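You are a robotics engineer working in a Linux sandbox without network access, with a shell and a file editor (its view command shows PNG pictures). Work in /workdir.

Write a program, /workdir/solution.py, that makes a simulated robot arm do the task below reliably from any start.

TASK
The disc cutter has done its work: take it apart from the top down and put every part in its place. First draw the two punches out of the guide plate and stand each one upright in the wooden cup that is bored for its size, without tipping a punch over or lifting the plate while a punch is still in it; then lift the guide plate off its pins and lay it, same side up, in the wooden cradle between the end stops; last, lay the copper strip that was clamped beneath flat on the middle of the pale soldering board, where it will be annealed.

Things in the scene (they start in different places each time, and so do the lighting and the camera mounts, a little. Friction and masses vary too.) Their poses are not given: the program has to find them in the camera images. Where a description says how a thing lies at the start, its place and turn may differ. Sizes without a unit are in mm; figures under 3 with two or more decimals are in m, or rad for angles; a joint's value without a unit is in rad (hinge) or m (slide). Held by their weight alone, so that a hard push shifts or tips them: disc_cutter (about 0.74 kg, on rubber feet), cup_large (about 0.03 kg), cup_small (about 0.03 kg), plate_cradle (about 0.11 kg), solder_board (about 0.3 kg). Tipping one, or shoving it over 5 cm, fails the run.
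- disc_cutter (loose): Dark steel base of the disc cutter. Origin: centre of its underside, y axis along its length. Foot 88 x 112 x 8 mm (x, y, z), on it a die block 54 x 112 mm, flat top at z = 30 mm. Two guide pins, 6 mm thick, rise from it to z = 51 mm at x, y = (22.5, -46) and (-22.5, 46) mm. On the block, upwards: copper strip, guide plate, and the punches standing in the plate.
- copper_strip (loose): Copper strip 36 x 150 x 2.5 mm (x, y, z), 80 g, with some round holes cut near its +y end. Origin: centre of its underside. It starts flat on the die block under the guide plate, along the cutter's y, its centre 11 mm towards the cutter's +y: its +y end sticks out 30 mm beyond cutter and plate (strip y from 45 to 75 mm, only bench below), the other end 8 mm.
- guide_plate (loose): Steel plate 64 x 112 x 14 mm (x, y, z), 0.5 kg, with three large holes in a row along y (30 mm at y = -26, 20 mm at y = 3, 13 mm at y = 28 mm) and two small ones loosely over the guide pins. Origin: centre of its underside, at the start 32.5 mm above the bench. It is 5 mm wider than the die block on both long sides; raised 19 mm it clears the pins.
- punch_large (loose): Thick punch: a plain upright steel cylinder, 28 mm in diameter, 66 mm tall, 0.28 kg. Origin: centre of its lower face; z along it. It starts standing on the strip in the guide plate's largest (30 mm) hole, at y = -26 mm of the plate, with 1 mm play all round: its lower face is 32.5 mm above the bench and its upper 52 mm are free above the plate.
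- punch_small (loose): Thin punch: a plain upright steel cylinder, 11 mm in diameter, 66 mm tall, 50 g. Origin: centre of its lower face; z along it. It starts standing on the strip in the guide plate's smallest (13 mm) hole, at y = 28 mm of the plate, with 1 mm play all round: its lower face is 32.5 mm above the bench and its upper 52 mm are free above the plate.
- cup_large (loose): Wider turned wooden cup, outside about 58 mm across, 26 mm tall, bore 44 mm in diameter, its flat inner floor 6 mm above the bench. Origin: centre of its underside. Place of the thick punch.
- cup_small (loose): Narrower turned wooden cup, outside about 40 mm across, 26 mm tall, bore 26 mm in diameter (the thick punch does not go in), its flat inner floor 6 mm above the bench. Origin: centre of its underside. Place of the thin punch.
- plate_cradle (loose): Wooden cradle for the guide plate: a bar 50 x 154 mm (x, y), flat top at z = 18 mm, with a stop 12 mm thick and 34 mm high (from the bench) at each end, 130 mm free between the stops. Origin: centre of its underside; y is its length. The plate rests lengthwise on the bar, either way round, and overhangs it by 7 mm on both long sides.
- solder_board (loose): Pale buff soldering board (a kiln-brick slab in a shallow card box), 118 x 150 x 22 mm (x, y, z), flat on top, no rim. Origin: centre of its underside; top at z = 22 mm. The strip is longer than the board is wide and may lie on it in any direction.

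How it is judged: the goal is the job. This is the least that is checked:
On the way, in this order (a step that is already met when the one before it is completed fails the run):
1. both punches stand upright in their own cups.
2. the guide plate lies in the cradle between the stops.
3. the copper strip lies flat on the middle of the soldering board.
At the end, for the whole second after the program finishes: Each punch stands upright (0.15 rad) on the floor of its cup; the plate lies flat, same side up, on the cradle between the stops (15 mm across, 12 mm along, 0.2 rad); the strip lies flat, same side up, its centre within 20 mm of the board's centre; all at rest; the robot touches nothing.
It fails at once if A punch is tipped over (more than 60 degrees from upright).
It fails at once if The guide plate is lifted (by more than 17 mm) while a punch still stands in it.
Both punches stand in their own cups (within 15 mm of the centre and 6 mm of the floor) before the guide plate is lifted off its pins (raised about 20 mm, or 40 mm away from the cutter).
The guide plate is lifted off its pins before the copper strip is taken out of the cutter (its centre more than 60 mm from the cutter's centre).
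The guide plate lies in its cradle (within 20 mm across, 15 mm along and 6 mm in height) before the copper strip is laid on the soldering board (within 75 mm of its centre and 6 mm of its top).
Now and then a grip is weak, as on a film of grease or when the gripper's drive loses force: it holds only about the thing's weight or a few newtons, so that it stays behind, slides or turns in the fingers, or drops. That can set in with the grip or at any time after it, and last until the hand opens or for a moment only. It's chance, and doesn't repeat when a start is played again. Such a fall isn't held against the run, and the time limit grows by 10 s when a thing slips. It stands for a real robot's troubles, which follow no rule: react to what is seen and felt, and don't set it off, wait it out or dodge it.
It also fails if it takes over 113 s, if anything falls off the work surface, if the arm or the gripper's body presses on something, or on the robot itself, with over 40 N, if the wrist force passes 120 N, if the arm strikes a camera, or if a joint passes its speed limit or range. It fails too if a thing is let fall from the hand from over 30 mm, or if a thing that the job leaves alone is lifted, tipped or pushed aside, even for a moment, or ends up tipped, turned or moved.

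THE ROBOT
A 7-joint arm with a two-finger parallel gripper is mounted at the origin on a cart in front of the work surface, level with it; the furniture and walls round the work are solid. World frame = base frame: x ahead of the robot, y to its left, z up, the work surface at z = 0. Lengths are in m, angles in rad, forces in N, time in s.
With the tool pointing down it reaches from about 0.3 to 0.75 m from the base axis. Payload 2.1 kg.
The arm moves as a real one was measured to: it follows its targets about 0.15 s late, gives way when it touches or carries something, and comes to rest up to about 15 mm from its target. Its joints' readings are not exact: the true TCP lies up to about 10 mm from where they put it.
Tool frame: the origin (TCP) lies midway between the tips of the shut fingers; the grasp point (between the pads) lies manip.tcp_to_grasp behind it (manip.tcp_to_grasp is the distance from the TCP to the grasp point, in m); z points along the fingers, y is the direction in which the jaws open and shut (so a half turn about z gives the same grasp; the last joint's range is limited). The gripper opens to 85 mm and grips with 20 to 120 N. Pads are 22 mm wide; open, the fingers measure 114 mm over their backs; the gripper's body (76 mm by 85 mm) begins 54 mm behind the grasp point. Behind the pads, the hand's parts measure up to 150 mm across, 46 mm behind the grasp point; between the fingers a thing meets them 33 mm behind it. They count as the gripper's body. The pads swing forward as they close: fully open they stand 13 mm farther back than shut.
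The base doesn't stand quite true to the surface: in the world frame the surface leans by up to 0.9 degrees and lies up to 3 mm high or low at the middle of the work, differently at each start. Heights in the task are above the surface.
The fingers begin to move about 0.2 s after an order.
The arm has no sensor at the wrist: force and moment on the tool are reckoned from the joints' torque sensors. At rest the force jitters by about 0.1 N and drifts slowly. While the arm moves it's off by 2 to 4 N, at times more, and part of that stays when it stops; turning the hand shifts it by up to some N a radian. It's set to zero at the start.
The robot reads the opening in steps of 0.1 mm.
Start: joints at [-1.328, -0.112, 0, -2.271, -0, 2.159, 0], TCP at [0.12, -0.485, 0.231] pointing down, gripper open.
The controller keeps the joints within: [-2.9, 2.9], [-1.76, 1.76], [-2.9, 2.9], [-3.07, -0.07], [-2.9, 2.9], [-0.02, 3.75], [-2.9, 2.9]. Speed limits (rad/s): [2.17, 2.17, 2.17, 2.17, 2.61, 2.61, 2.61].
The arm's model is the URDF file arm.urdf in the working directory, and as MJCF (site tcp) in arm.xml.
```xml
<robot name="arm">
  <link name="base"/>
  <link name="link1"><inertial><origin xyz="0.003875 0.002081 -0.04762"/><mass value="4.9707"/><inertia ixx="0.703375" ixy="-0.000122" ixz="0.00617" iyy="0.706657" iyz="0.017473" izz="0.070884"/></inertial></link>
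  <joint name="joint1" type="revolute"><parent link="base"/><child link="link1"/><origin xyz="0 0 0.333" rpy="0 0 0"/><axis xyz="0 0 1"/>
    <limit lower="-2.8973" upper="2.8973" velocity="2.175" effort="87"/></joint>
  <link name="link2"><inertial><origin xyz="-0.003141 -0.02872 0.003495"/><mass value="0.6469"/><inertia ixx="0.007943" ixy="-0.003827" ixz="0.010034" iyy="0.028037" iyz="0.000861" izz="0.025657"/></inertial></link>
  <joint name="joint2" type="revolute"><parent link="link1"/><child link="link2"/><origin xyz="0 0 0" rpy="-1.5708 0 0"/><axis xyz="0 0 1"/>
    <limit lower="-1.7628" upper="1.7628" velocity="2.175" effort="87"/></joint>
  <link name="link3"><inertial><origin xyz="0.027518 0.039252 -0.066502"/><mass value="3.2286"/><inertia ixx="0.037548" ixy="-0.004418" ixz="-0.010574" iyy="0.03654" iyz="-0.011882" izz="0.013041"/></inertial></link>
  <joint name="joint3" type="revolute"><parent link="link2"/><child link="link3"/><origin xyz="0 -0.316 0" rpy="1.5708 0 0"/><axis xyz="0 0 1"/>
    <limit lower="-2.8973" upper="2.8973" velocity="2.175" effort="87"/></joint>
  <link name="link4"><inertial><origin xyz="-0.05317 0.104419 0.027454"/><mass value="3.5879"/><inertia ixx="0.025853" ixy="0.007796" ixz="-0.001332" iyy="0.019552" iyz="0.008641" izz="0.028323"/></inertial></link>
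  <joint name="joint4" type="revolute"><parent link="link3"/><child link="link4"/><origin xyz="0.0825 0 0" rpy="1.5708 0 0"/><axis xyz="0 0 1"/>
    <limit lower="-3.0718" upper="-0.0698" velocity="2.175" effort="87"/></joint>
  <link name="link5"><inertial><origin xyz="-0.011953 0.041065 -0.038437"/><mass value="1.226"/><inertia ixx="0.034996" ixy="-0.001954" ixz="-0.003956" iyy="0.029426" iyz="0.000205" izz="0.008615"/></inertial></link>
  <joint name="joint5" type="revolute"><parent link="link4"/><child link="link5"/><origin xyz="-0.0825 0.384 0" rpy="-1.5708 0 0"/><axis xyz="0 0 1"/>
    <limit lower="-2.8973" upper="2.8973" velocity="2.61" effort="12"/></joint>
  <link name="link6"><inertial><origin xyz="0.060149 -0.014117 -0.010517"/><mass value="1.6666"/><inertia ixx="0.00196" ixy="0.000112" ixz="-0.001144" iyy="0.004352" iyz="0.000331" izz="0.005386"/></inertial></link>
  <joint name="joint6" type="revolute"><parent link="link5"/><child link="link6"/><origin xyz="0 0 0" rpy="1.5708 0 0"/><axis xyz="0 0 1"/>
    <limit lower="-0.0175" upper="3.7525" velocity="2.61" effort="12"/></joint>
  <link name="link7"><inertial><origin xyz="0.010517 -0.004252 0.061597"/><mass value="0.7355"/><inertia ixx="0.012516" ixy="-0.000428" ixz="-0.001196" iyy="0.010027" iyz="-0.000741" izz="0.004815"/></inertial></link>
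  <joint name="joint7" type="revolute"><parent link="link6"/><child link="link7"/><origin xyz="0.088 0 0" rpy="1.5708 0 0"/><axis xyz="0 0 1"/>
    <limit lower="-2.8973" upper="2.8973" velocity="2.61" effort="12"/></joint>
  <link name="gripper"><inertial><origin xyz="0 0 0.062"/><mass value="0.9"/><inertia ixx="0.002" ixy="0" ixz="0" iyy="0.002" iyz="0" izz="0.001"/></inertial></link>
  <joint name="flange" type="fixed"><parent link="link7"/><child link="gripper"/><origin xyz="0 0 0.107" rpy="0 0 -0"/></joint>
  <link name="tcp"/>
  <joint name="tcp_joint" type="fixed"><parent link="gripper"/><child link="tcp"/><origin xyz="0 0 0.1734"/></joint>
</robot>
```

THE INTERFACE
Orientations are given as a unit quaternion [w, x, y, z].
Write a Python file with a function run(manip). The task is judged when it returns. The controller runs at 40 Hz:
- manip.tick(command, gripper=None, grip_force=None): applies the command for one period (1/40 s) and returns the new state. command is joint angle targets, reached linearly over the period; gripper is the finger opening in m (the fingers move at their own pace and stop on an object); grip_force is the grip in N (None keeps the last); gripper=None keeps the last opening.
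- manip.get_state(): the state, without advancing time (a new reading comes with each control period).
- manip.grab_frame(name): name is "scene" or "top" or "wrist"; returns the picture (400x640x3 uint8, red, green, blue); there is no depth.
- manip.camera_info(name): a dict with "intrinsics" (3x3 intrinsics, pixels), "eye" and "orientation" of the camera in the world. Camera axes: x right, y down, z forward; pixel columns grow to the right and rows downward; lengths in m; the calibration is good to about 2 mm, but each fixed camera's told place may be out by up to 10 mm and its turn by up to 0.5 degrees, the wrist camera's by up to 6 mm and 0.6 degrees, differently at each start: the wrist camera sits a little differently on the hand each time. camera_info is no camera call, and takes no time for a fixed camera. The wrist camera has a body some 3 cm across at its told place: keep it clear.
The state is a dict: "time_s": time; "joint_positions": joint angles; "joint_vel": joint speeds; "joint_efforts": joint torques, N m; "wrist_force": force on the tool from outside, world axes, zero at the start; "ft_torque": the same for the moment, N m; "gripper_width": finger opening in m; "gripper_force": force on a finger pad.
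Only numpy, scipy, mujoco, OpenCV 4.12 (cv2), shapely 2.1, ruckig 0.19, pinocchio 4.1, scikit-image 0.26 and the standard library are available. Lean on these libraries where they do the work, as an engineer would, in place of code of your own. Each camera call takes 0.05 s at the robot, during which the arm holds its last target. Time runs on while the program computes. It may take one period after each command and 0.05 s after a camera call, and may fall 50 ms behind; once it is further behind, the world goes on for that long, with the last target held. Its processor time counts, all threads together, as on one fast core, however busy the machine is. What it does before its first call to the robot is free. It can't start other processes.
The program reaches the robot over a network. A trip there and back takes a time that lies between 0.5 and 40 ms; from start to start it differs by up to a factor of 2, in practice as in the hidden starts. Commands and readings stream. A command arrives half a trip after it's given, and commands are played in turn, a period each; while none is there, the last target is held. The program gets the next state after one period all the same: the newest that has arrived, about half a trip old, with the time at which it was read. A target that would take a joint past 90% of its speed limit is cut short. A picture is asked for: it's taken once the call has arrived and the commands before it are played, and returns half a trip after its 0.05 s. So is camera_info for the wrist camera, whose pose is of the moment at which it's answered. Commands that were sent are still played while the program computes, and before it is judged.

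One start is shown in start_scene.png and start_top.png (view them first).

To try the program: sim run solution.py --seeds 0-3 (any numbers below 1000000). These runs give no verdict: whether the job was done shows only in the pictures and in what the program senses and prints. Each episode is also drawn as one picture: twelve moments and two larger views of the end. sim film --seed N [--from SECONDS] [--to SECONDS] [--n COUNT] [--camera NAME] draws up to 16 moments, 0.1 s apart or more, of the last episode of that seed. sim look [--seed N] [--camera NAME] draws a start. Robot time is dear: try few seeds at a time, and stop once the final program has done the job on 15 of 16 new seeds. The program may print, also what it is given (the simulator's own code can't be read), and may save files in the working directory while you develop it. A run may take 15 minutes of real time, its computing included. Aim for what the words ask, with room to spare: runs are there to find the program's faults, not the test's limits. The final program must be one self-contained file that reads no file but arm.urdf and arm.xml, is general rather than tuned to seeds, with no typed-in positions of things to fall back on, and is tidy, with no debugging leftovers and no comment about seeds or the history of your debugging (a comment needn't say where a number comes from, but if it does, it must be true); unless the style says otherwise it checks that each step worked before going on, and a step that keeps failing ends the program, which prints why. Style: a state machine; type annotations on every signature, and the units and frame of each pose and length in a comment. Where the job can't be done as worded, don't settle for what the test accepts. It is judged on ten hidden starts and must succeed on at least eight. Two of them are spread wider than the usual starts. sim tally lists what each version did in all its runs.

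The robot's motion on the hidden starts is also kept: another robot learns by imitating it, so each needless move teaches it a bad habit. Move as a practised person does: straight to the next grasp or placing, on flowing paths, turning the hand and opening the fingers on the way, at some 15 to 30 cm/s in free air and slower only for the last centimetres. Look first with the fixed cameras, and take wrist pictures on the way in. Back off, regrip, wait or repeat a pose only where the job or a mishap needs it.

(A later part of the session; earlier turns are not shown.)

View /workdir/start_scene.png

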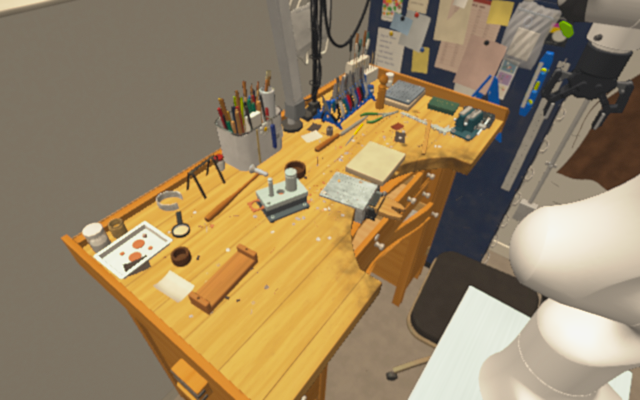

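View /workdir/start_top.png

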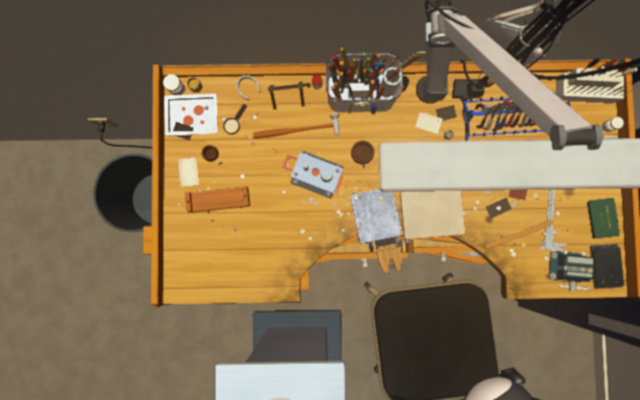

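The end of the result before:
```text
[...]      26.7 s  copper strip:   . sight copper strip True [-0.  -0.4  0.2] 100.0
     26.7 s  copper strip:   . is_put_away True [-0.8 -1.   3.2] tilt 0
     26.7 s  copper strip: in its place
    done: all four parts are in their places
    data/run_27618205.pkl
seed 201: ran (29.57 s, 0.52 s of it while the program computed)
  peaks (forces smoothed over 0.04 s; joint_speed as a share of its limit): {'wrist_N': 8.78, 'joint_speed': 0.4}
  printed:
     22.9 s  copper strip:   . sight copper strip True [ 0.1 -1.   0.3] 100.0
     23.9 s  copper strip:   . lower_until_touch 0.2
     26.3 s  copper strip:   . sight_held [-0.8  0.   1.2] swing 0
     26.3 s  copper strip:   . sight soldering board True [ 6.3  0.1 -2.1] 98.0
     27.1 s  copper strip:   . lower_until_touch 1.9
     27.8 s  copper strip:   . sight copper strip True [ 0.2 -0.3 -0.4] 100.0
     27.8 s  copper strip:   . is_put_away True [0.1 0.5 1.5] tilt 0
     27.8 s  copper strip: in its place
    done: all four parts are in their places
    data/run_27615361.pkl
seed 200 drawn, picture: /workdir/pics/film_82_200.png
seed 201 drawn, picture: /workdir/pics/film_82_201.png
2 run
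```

```bash
cd /workdir && cat > dev/t5.py <<'E'
import pickle,glob,os,numpy as np
np.set_printoptions(precision=1,suppress=True,linewidth=200)
for f in sorted(glob.glob('data/run_*.pkl'),key=os.path.getmtime):
    try: L=pickle.load(open(f,'rb'))[0]
    except Exception as e: continue
    if not L or 'g' not in L[0] or 'x' not in L[0]: continue
    g=np.array([l['g'] for l in L]);w=np.array([l['gripper_width'] for l in L]);F=np.array([l['gripper_force'] for l in L]);z=np.array([l['x'][2] for l in L]);fz=np.array([l['wrist_force'][2] for l in L])
    for i in np.nonzero((g[1:]==0)&(abs(g[:-1]-.044)<1e-6))[0]:
        s=slice(i+8,i+40,3)
        print(f[9:-4],'w',w[s]*1e3,'F',F[s].round(),'z',((z[s]-z[i])*1e3).round(1))
E
python dev/t5.py
```

```text
25871046 w [44.  38.1 34.3 34.3 34.3 34.2 34.2 34.2 34.2 34.2 34.2] F [ 3.  1. 31. 30. 30. 30. 30. 30. 30. 30. 30.] z [ 0.1  0.8  1.4  1.4  1.4  2.1  5.  10.8 18.1 26.2 33.7]
26019939 w [44.  39.3 34.3 34.3 34.3 34.3 34.3 34.3 34.3 34.3 34.3] F [ 4.  1. 32. 31. 31. 30. 30. 30. 30. 30. 30.] z [ 0.   0.7  1.3  1.3  1.4  2.3  5.7 12.3 20.2 28.3 34.2]
26020581 w [44.  38.2 34.3 34.3 34.2 34.2 34.2 34.2 34.2 34.2 34.2] F [ 3.  0. 30. 30. 30. 30. 30. 30. 30. 30. 30.] z [-0.   0.8  1.4  1.4  1.6  2.8  7.  14.1 22.2 30.5 39. ]
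26023214 w [44.  38.1 34.3 34.3 34.3 34.2 34.2 34.2 34.2 34.2 34.2] F [ 4.  3. 30. 31. 30. 30. 30. 30. 30. 30. 30.] z [ 0.   0.8  1.3  1.3  1.4  2.5  6.5 13.5 21.5 29.4 35. ]
26216884 w [44.  38.1 34.2 34.2 34.2 34.2 34.2 34.2 34.2 34.2 34.2] F [ 4.  2. 31. 31. 30. 30. 30. 30. 30. 30. 30.] z [ 0.   0.8  1.3  1.3  1.4  2.5  6.6 13.6 21.6 29.6 35.1]
26218027 w [44.  39.4 34.3 34.3 34.3 34.3 34.3 34.3 34.3 34.3 34.3] F [ 4.  4. 30. 32. 32. 30. 30. 30. 30. 30. 30.] z [ 0.   0.6  1.5  1.4  1.4  2.5  6.4 13.4 21.4 29.2 34.7]
26219156 w [44.  39.3 34.3 34.3 34.3 34.3 34.3 34.3 34.3 34.3 34.3] F [ 4.  1. 32. 31. 31. 30. 30. 30. 30. 30. 30.] z [-0.   0.6  1.3  1.3  1.4  2.1  5.5 12.  19.9 28.  34.1]
26222138 w [44.  37.  34.3 34.3 34.3 35.6 28.8 16.8  4.7  0.6 10.9] F [ 3.  4. 32. 32. 30.  6.  0.  0.  0.  0.  0.] z [-0.   0.9  1.3  1.3  1.8  4.2 10.2 18.5 26.3 32.1 40.7]
26262230 w [44.  39.4 34.3 34.3 34.3 34.3 34.3 34.3 34.3 34.3 34.3] F [ 4.  3. 31. 31. 31. 30. 30. 30. 30. 30. 30.] z [ 0.   0.7  1.4  1.4  1.5  2.5  6.3 13.1 21.  28.9 34.5]
26726430 w [44.  39.3 34.3 34.3 34.3 34.3 34.3 34.3 34.3 34.3 34.3] F [ 3.  1. 32. 31. 31. 30. 30. 30. 30. 30. 30.] z [ 0.   0.7  1.4  1.3  1.4  2.3  5.7 12.4 20.3 28.4 34.6]
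26867928 w [44.  39.3 34.3 34.3 34.3 34.3 34.3 34.3 34.3 34.3 34.3] F [ 4.  1. 31. 31. 31. 30. 30. 30. 30. 30. 30.] z [ 0.   0.6  1.3  1.3  1.4  2.2  5.6 12.2 20.1 28.2 34.4]
26867928 w [44.  39.3 34.4 34.4 34.4 34.4 34.4 34.4 34.4 34.4 34.4] F [ 4.  2. 32. 31. 32. 30. 30. 30. 30. 30. 30.] z [ 0.   0.7  1.6  1.6  1.7  2.8  6.6 13.3 21.2 29.4 37.9]
27018835 w [44.  38.2 34.3 34.3 34.3 34.3 34.3 34.3 34.3 34.3 34.3] F [ 3.  4. 33. 32. 31. 30. 30. 30. 30. 30. 30.] z [-0.   0.7  1.3  1.3  1.4  2.6  6.7 13.7 21.7 29.7 35.2]
27020380 w [44.  39.3 34.2 34.2 34.2 34.2 34.2 34.2 34.2 34.2 34.2] F [ 4.  1. 31. 31. 30. 30. 30. 30. 30. 30. 30.] z [ 0.   0.6  1.3  1.3  1.4  2.2  5.8 12.6 20.5 28.5 34.4]
27221129 w [44.  39.3 34.3 34.3 34.3 34.3 34.3 34.3 34.3 34.3 34.3] F [ 4.  0. 32. 31. 31. 30. 30. 30. 30. 30. 30.] z [ 0.   0.7  1.4  1.3  1.4  2.2  5.6 12.  19.8 27.9 34.1]
27466432 w [44.  37.  34.3 34.3 34.3 34.3 34.3 34.3 34.3 34.3 34.3] F [ 4.  5. 32. 32. 30. 30. 30. 30. 30. 30. 30.] z [ 0.   0.9  1.4  1.4  1.9  4.4 10.4 18.3 26.5 33.6 37.5]
27468806 w [44.  38.1 34.3 34.3 34.3 34.3 34.3 34.3 34.3 34.3 34.3] F [ 3.  2. 33. 32. 31. 30. 30. 30. 30. 30. 30.] z [-0.   0.7  1.3  1.3  1.4  2.4  6.4 13.3 21.4 29.5 35.4]
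27615361 w [44.  39.3 34.3 34.3 34.3 34.3 34.3 34.3 34.3 34.3 34.3] F [ 3.  0. 30. 31. 31. 30. 30. 30. 30. 30. 30.] z [-0.1  0.6  1.4  1.2  1.3  2.2  5.7 12.2 20.  28.1 34.4]
27618205 w [44.  39.3 34.2 34.2 34.2 34.  34.  34.  34.  34.  34. ] F [ 4.  1. 31. 30. 30. 30. 30. 30. 30. 30. 30.] z [ 0.   0.7  1.3  1.3  1.4  2.3  6.  12.7 20.6 28.6 34.7]
```

```bash
cd /workdir && sim run solution.py --seeds 204-209 2>&1
```

```text
seed 204: ran (27.92 s, 0.62 s of it while the program computed)
  peaks (forces smoothed over 0.04 s; joint_speed as a share of its limit): {'wrist_N': 10.64, 'joint_speed': 0.42}
  printed:
      8.3 s  thick punch: in its place
     14.1 s  thin punch: in its place
     19.8 s  guide plate: in its place
     26.2 s  copper strip: in its place
    done: all four parts are in their places
seed 205: ran (47.7 s, 1.27 s of it while the program computed)
  peaks (forces smoothed over 0.04 s; joint_speed as a share of its limit): {'wrist_N': 11.15, 'joint_speed': 0.41}
  printed:
      3.4 s  thick punch: not where it was thought to be
     13.3 s  thick punch: in its place
     19.5 s  thin punch: in its place
     26.2 s  guide plate: does not rest as it was left
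     31.8 s  guide plate: does not rest as it was left
     37.7 s  guide plate: does not rest as it was left
     39.0 s  guide plate: in its place
     46.0 s  copper strip: in its place
    done: all four parts are in their places
seed 206: ran (30.88 s, 0.47 s of it while the program computed)
  peaks (forces smoothed over 0.04 s; joint_speed as a share of its limit): {'wrist_N': 15.71, 'joint_speed': 0.35}
  printed:
      8.3 s  thick punch: in its place
     14.0 s  thin punch: in its place
     16.2 s  guide plate: the grip is weak
     16.4 s  guide plate: stayed behind
     22.4 s  guide plate: in its place
     29.1 s  copper strip: in its place
    done: all four parts are in their places
seed 207: ran (30.17 s, 0.68 s of it while the program computed)
  peaks (forces smoothed over 0.04 s; joint_speed as a share of its limit): {'wrist_N': 10.86, 'joint_speed': 0.35}
  printed:
      8.2 s  thick punch: in its place
     13.8 s  thin punch: in its place
     19.7 s  guide plate: in its place
     22.8 s  copper strip: stayed behind
     28.4 s  copper strip: in its place
    done: all four parts are in their places
seed 208: ran (27.97 s, 0.59 s of it while the program computed)
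  peaks (forces smoothed over 0.04 s; joint_speed as a share of its limit): {'wrist_N': 8.27, 'joint_speed': 0.36}
  printed:
      8.3 s  thick punch: in its place
     13.8 s  thin punch: in its place
     19.6 s  guide plate: in its place
     26.2 s  copper strip: in its place
    done: all four parts are in their places
seed 209: ran (28.22 s, 0.73 s of it while the program computed)
  peaks (forces smoothed over 0.04 s; joint_speed as a share of its limit): {'wrist_N': 9.86, 'joint_speed': 0.39}
  printed:
      8.1 s  thick punch: in its place
     13.9 s  thin punch: in its place
     20.2 s  guide plate: in its place
     26.5 s  copper strip: in its place
    done: all four parts are in their places
seed 204 drawn, picture: /workdir/pics/film_88_204.png
seed 205 drawn, picture: /workdir/pics/film_88_205.png
seed 206 drawn, picture: /workdir/pics/film_88_206.png
seed 207 drawn, picture: /workdir/pics/film_88_207.png
seed 208 drawn, picture: /workdir/pics/film_88_208.png
seed 209 drawn, picture: /workdir/pics/film_88_209.png
6 run
```

View /workdir/pics/film_88_205.png

```bash
cd /workdir && sim run dev/rec.py --seeds 205 2>&1; python dev/show.py -; cat dev/show.py
```

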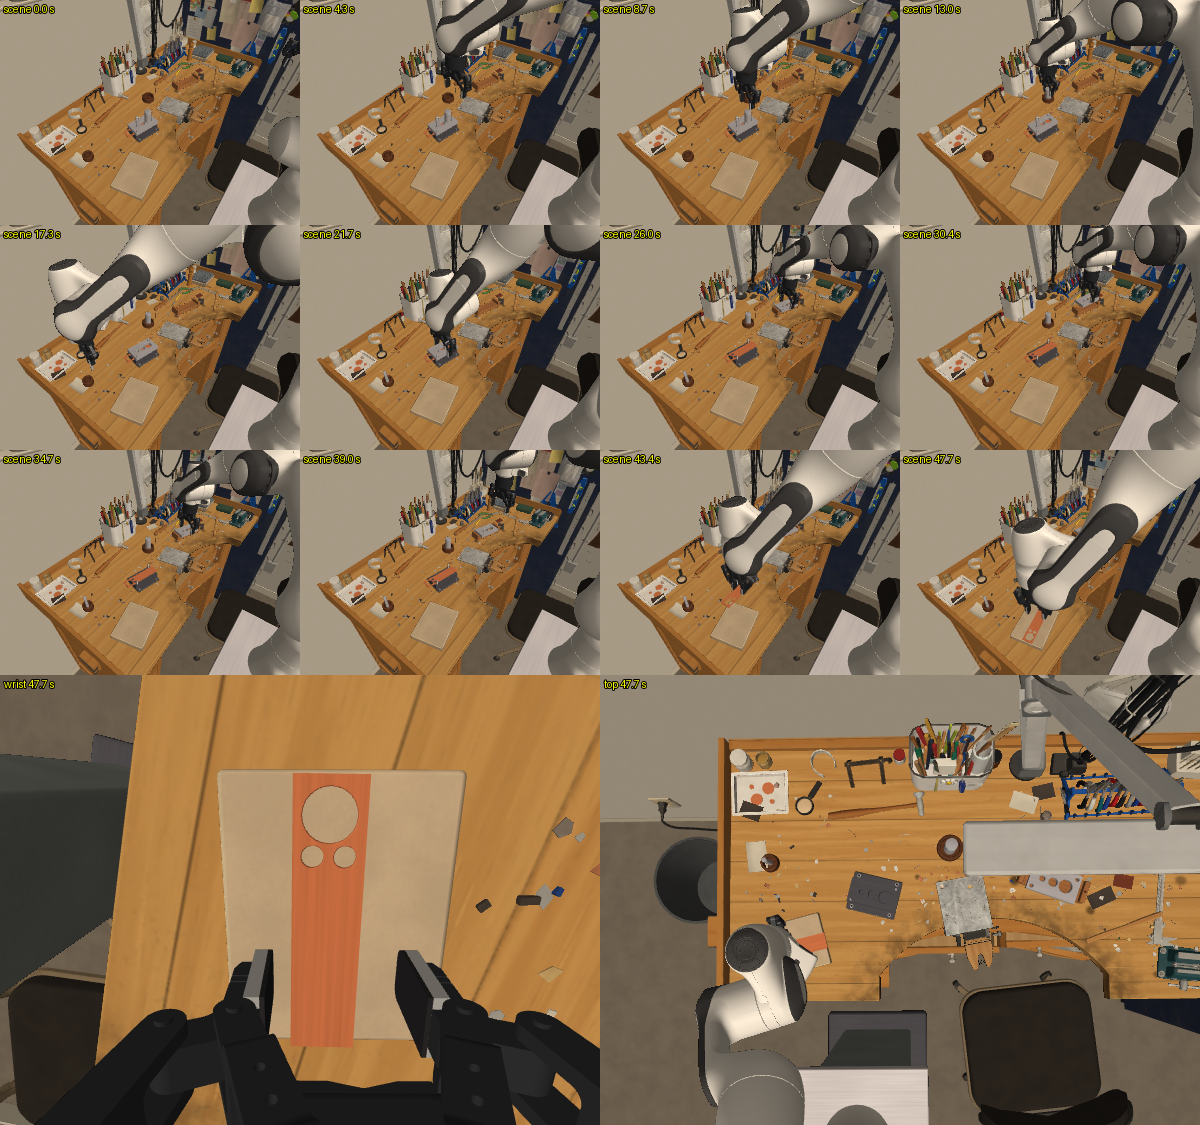

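```text
seed 205: ran (34.59 s, 0.7 s of it while the program computed)
  peaks (forces smoothed over 0.04 s; joint_speed as a share of its limit): {'wrist_N': 11.13, 'joint_speed': 0.41}
  printed:
      3.3 s  thick punch: not where it was thought to be
     11.1 s  thick punch:   . sight_held [-0.2  0.   4.7] swing 0
     11.1 s  thick punch:   . sight wide cup True [ 4.5 -5.1 -9.7] 100.0
     12.3 s  thick punch:   . lower_until_touch -2.6
     13.1 s  thick punch:   . sight thick punch True [-0.2  0.3  2.1] 100.0
     13.1 s  thick punch:   . is_put_away True [-0.4  0.6 -0.6] tilt 0
     13.1 s  thick punch: in its place
     17.3 s  thin punch:   . sight_held [-0.1  0.   7. ] swing 0
     17.3 s  thin punch:   . sight narrow cup True [ 10.2  -2.8 -10.4] 100.0
     18.5 s  thin punch:   . lower_until_touch -4.0
     19.2 s  thin punch:   . sight thin punch True [0.6 2.3 1.6] 92.0
     19.2 s  thin punch:   . is_put_away True [ 0.4  2.5 -2.4] tilt 0
     19.2 s  thin punch: in its place
     24.1 s  guide plate:   . sight_held [-1.   0.   2.9] swing 0
     24.1 s  guide plate:   . sight cradle True [ 0.5 -0.7 -7.8] 96.0
     25.2 s  guide plate:   . lower_until_touch -3.1
     26.0 s  guide plate:   . sight guide plate True [ 0.2 -0.9 -0.2] 91.0
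     26.0 s  guide plate:   . is_put_away True [-0.5 -0.5 -3.3] tilt 0
     26.0 s  guide plate: in its place
     28.0 s  copper strip:   . sight copper strip True [ 0.1 -0.6  0.3] 100.0
     28.9 s  copper strip:   . lower_until_touch 0.3
     30.9 s  copper strip:   . sight_held [-2.2  0.   1. ] swing 0
     30.9 s  copper strip:   . sight soldering board True [ 4.4  0.1 -0.9] 59.0
     32.2 s  copper strip:   . lower_until_touch -10.7
     32.9 s  copper strip:   . sight copper strip True [ 0.3 -0.3 -0.1] 100.0
     32.9 s  copper strip:   . is_put_away True [  0.6  -0.9 -10.8] tilt 0
     32.9 s  copper strip: in its place
    done: all four parts are in their places
    data/run_27796781.pkl
seed 205 drawn, picture: /workdir/pics/film_89_205.png
1 run
import sys,pickle,glob
exec(open('/workdir/solution.py').read())
np.set_printoptions(precision=1,suppress=True,linewidth=200)
f=sys.argv[1] if len(sys.argv)>1 and sys.argv[1]!='-' else sorted(glob.glob('data/run_*'))[-1]
L,Pc=pickle.load(open(f if '/' in f else 'data/run_%s.pkl'%f,'rb'))
SH={s.name:s for s in list(globals().values()) if isinstance(s,Shape)}
def pics(t0=0,t1=999):
    ims=[]
    for p in Pc[3:]:
        if not t0<=p['t']<=t1: continue
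        o=p['im'].copy()
        if 'K' in p:
            v=View(o,p['K'],p['C']);v.hidden=p['hidden']
            for n,pose,sc in p['fits'][-3:]:
                px=v.project(outline(v,SH[n],pose,5,True)[0])
                for a,s in zip(px,v.shows(px)): cv2.circle(o,tuple(np.round(a).astype(int)),1,(0,255,0) if s else (0,80,255),-1)
        cv2.putText(o,'%.1f'%p['t'],(5,20),0,.7,(255,255,255),2);ims.append(o)
    ims=ims[:15]
    while len(ims)%3: ims.append(ims[0]*0)
    cv2.imwrite('pics/o.png',np.vstack([np.hstack(ims[i:i+3]) for i in range(0,len(ims),3)])[...,::-1])
def plot(t0=0,t1=999):
    S=[l for l in L if t0<=l['time_s']<=t1];t=np.array([l['time_s'] for l in S]);g=lambda k:np.array([l[k] for l in S])
    sp=np.gradient(g('x')[:,:3],t,axis=0)
    rows=[('z mm',g('x')[:,2:3]*1e3,0,160),('speed',np.c_[np.linalg.norm(sp,axis=1),sp[:,2]],-.2,.4),('lag mm',g('lag')[:,:3]*1e3,-8,8),('lag mrad',g('lag')[:,3:]*1e3,-16,16),('F',g('wrist_force'),-12,12),('w,f',np.c_[g('gripper_width')*1e3,g('gripper_force')],0,120)]
    o=np.full((len(rows)*220,1900,3),255,np.uint8);X=(t-t[0])/(t[-1]-t[0])*1890
    for s in range(int(t[0])+1,int(t[-1])+1):
        x=int((s-t[0])/(t[-1]-t[0])*1890);cv2.line(o,(x,0),(x,9999),(220,220,220));cv2.putText(o,str(s),(x,o.shape[0]-3),0,.45,(0,0,0))
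    for i,(n,A,lo,hi) in enumerate(rows):
        Y=lambda a:i*220+215-(np.clip(a,lo,hi)-lo)/(hi-lo)*210
        for k in np.linspace(lo,hi,5): cv2.line(o,(0,int(Y(k))),(1900,int(Y(k))),(200,200,200));cv2.putText(o,'%g'%k,(1860,int(Y(k))),0,.4,(0,0,0))
        cv2.putText(o,n,(5,i*220+20),0,.6,(0,0,0))
        for j in range(A.shape[1]): cv2.polylines(o,[np.c_[X,Y(A[:,j])].astype(np.int32)],False,[(0,0,255),(0,160,0),(255,0,0)][j],1,cv2.LINE_AA)
    cv2.imwrite('pics/o2.png',o)
if __name__=='__main__':
    a=[float(x) for x in sys.argv[2:]];pics(*a);plot(*a)
```

View /workdir/pics/o.png

```bash
cd /workdir && python - <<'E'
import sys;sys.argv=['x','27796781']
exec(open('dev/show.py').read().split("if __name__")[0])
for p in Pc:
    print(p['n'],round(p['t'],1),[(n,(P[:3,3]*1e3).round(1),round(yaw_of(P),2),round(s,2)) for n,P,s in p['fits'][-4:]])
    if 3<p['t']<12 or p is Pc[3]: print('    ',{k:((v[:3,3]*1e3).round(0),round(yaw_of(v),2)) for k,v in p.get('poses',{}).items() if k in('disc cutter','cradle','soldering board','wide cup')})
E
```

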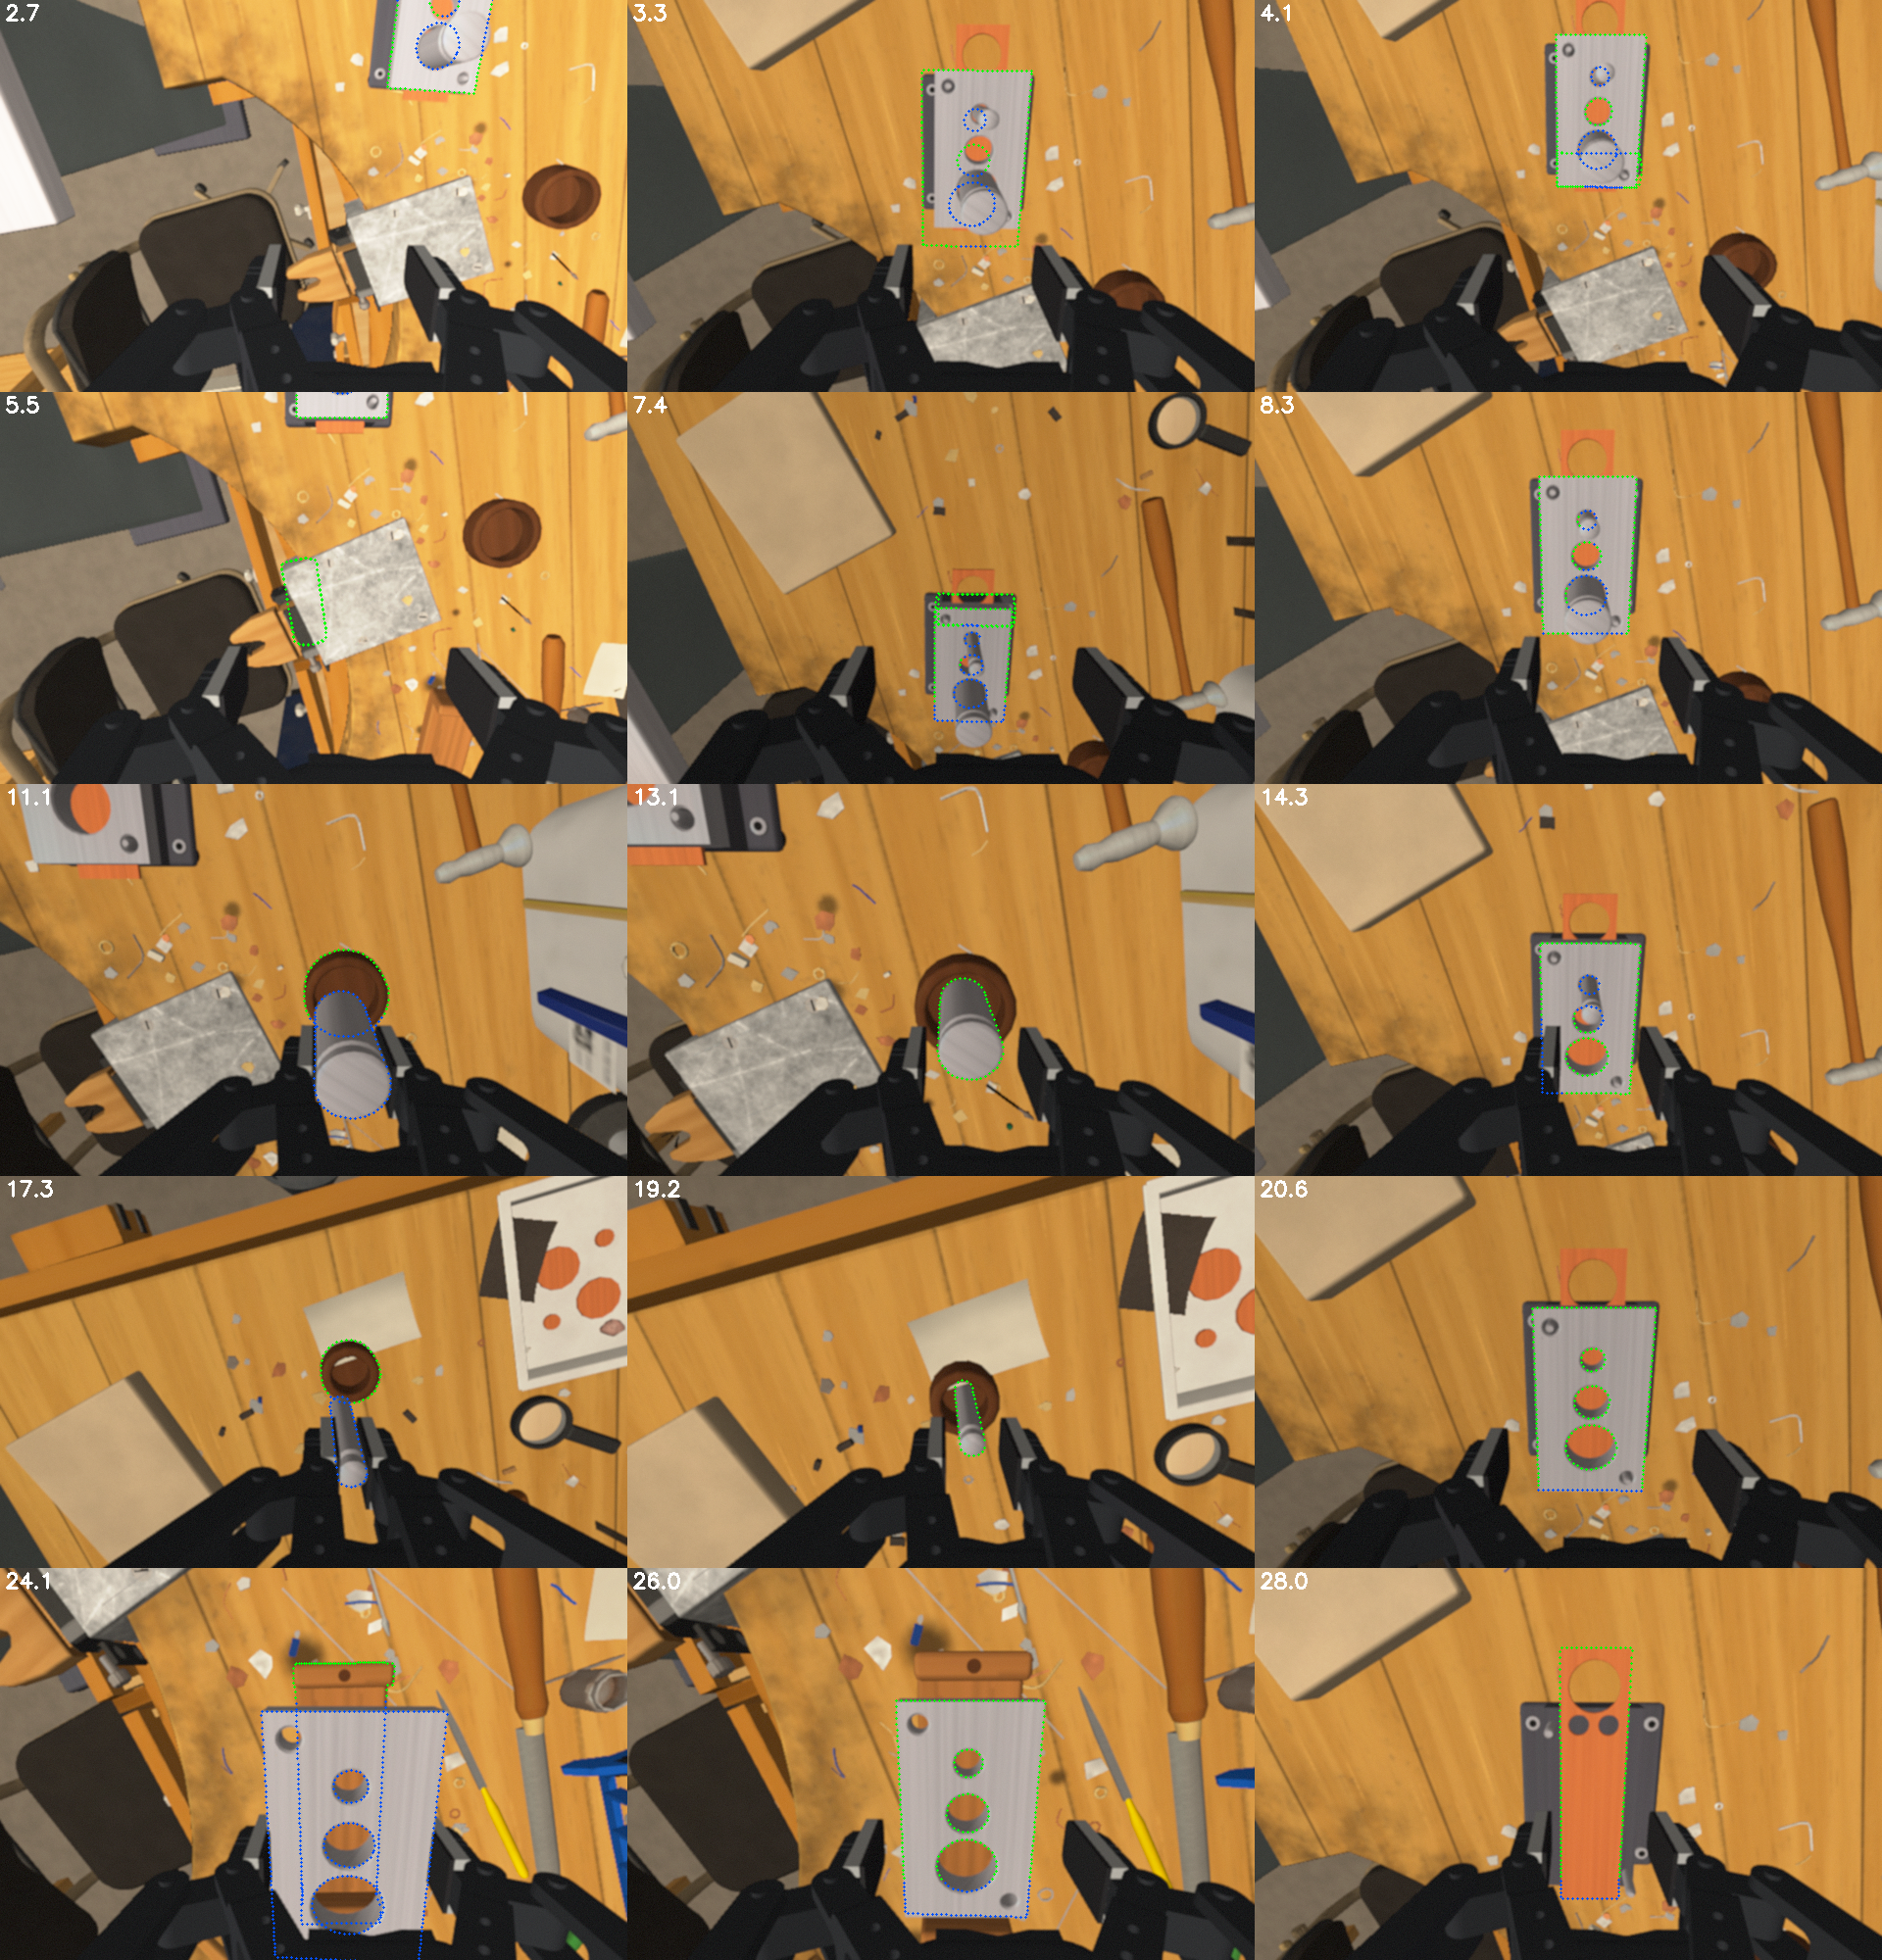

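```text
wrist 0.1 []
top 0.1 []
scene 0.2 []
wrist 2.7 [('guide plate', array([532.1, -49.1,  46.2]), -0.23, 0.96), ('guide plate', array([532.1, -49.1,  46.2]), -0.23, 0.96)]
     {'disc cutter': (array([540., -44.,   0.]), -0.29), 'soldering board': (array([425., 140.,   0.]), 0.29), 'cradle': (array([ 565., -448.,    0.]), 2.79), 'wide cup': (array([ 646., -216.,    0.]), 0.0)}
wrist 3.3 [('guide plate', array([533.6, -50.5,  64.7]), -0.23, 0.56), ('guide plate', array([533.5, -50.5,  64.7]), -0.23, 0.56)]
     {'disc cutter': (array([532., -49.,  14.]), -0.23), 'soldering board': (array([420., 137.,  14.]), 0.29), 'cradle': (array([ 559., -451.,   14.]), 2.79), 'wide cup': (array([ 640., -220.,   14.]), 0.0)}
wrist 4.1 [('thick punch', array([510.9,  -4.4,  70.9]), 1.34, 0.55), ('thick punch', array([498.6, -86.8,  40.3]), 1.34, 0.49), ('thick punch', array([498.6, -86.7,  40.7]), 1.34, 0.48), ('guide plate', array([539.7, -51.2,  35.9]), -0.23, 0.97)]
     {'disc cutter': (array([532., -49.,  14.]), -0.23), 'soldering board': (array([420., 137.,  14.]), 0.29), 'cradle': (array([ 559., -451.,   14.]), 2.79), 'wide cup': (array([ 640., -220.,   14.]), 0.0)}
wrist 5.5 [('thick punch', array([ 486.2, -207.1,   76.8]), 1.79, 0.54), ('thick punch', array([ 462.7, -267.1,   50.2]), 3.05, 0.17), ('thick punch', array([ 463. , -266.8,   51.6]), 3.06, 0.17), ('guide plate', array([535.7, -51.4,  34.8]), -0.23, 1.0)]
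     {'disc cutter': (array([532., -49.,  14.]), -0.23), 'soldering board': (array([420., 137.,  14.]), 0.29), 'cradle': (array([ 559., -451.,   14.]), 2.79), 'wide cup': (array([ 640., -220.,   14.]), 0.0)}
wrist 7.4 [('thick punch', array([520.4,  16.3,  68.1]), 1.34, 0.56), ('thick punch', array([526.8,   0.4,  26.2]), 1.36, 0.42), ('thick punch', array([525.8,   3.1,  33.1]), 1.37, 0.46), ('guide plate', array([544.2, -50.3,  38.5]), -0.23, 1.0)]
     {'disc cutter': (array([532., -49.,  14.]), -0.23), 'soldering board': (array([420., 137.,  14.]), 0.29), 'cradle': (array([ 559., -451.,   14.]), 2.79), 'wide cup': (array([ 640., -220.,   14.]), 0.0)}
wrist 8.3 [('guide plate', array([540.8, -50.4,  36.3]), -0.23, 0.96)]
     {'disc cutter': (array([544., -50.,   6.]), -0.23), 'soldering board': (array([420., 137.,  14.]), 0.29), 'cradle': (array([ 559., -451.,   14.]), 2.79), 'wide cup': (array([ 640., -220.,   14.]), 0.0)}
wrist 11.1 [('thick punch', array([ 638.6, -216.5,   73.3]), -0.23, 0.94), ('wide cup', array([ 644.5, -224.7,    4.1]), 0.0, 1.0)]
     {'disc cutter': (array([541., -50.,   4.]), -0.23), 'soldering board': (array([420., 137.,  14.]), 0.29), 'cradle': (array([ 559., -451.,   14.]), 2.79), 'wide cup': (array([ 640., -220.,   14.]), 0.0)}
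wrist 13.1 [('thick punch', array([ 644.1, -224.1,    9.5]), -0.24, 1.0)]
wrist 14.3 [('guide plate', array([542.2, -50.3,  36.7]), -0.23, 1.0)]
wrist 17.3 [('thin punch', array([609.5, 184.8,  70.7]), -0.23, 1.0), ('narrow cup', array([620.3, 186. ,   3.3]), -0.0, 1.0)]
wrist 19.2 [('thin punch', array([620.8, 188.5,   6.9]), -0.24, 0.92)]
wrist 20.6 [('guide plate', array([541.6, -48.7,  36. ]), -0.23, 0.9)]
wrist 24.1 [('guide plate', array([ 561.3, -446.5,   74.9]), -0.33, 0.91), ('cradle', array([ 559.9, -451.8,    6. ]), 2.81, 0.96)]
wrist 26.0 [('guide plate', array([ 560.5, -451.5,   20.7]), -0.32, 0.91)]
wrist 28.0 [('copper strip', array([544.2, -38.6,  33.8]), -0.23, 1.0)]
wrist 30.9 [('copper strip', array([420.7, 135.7,  70.7]), 0.28, 1.0), ('soldering board', array([423.7, 136.7,  13.4]), 0.28, 0.59), ('soldering board', array([423.9, 136.7,  12.8]), 0.28, 0.59)]
wrist 32.9 [('copper strip', array([424.7, 136.1,  24. ]), 0.27, 1.0)]
```

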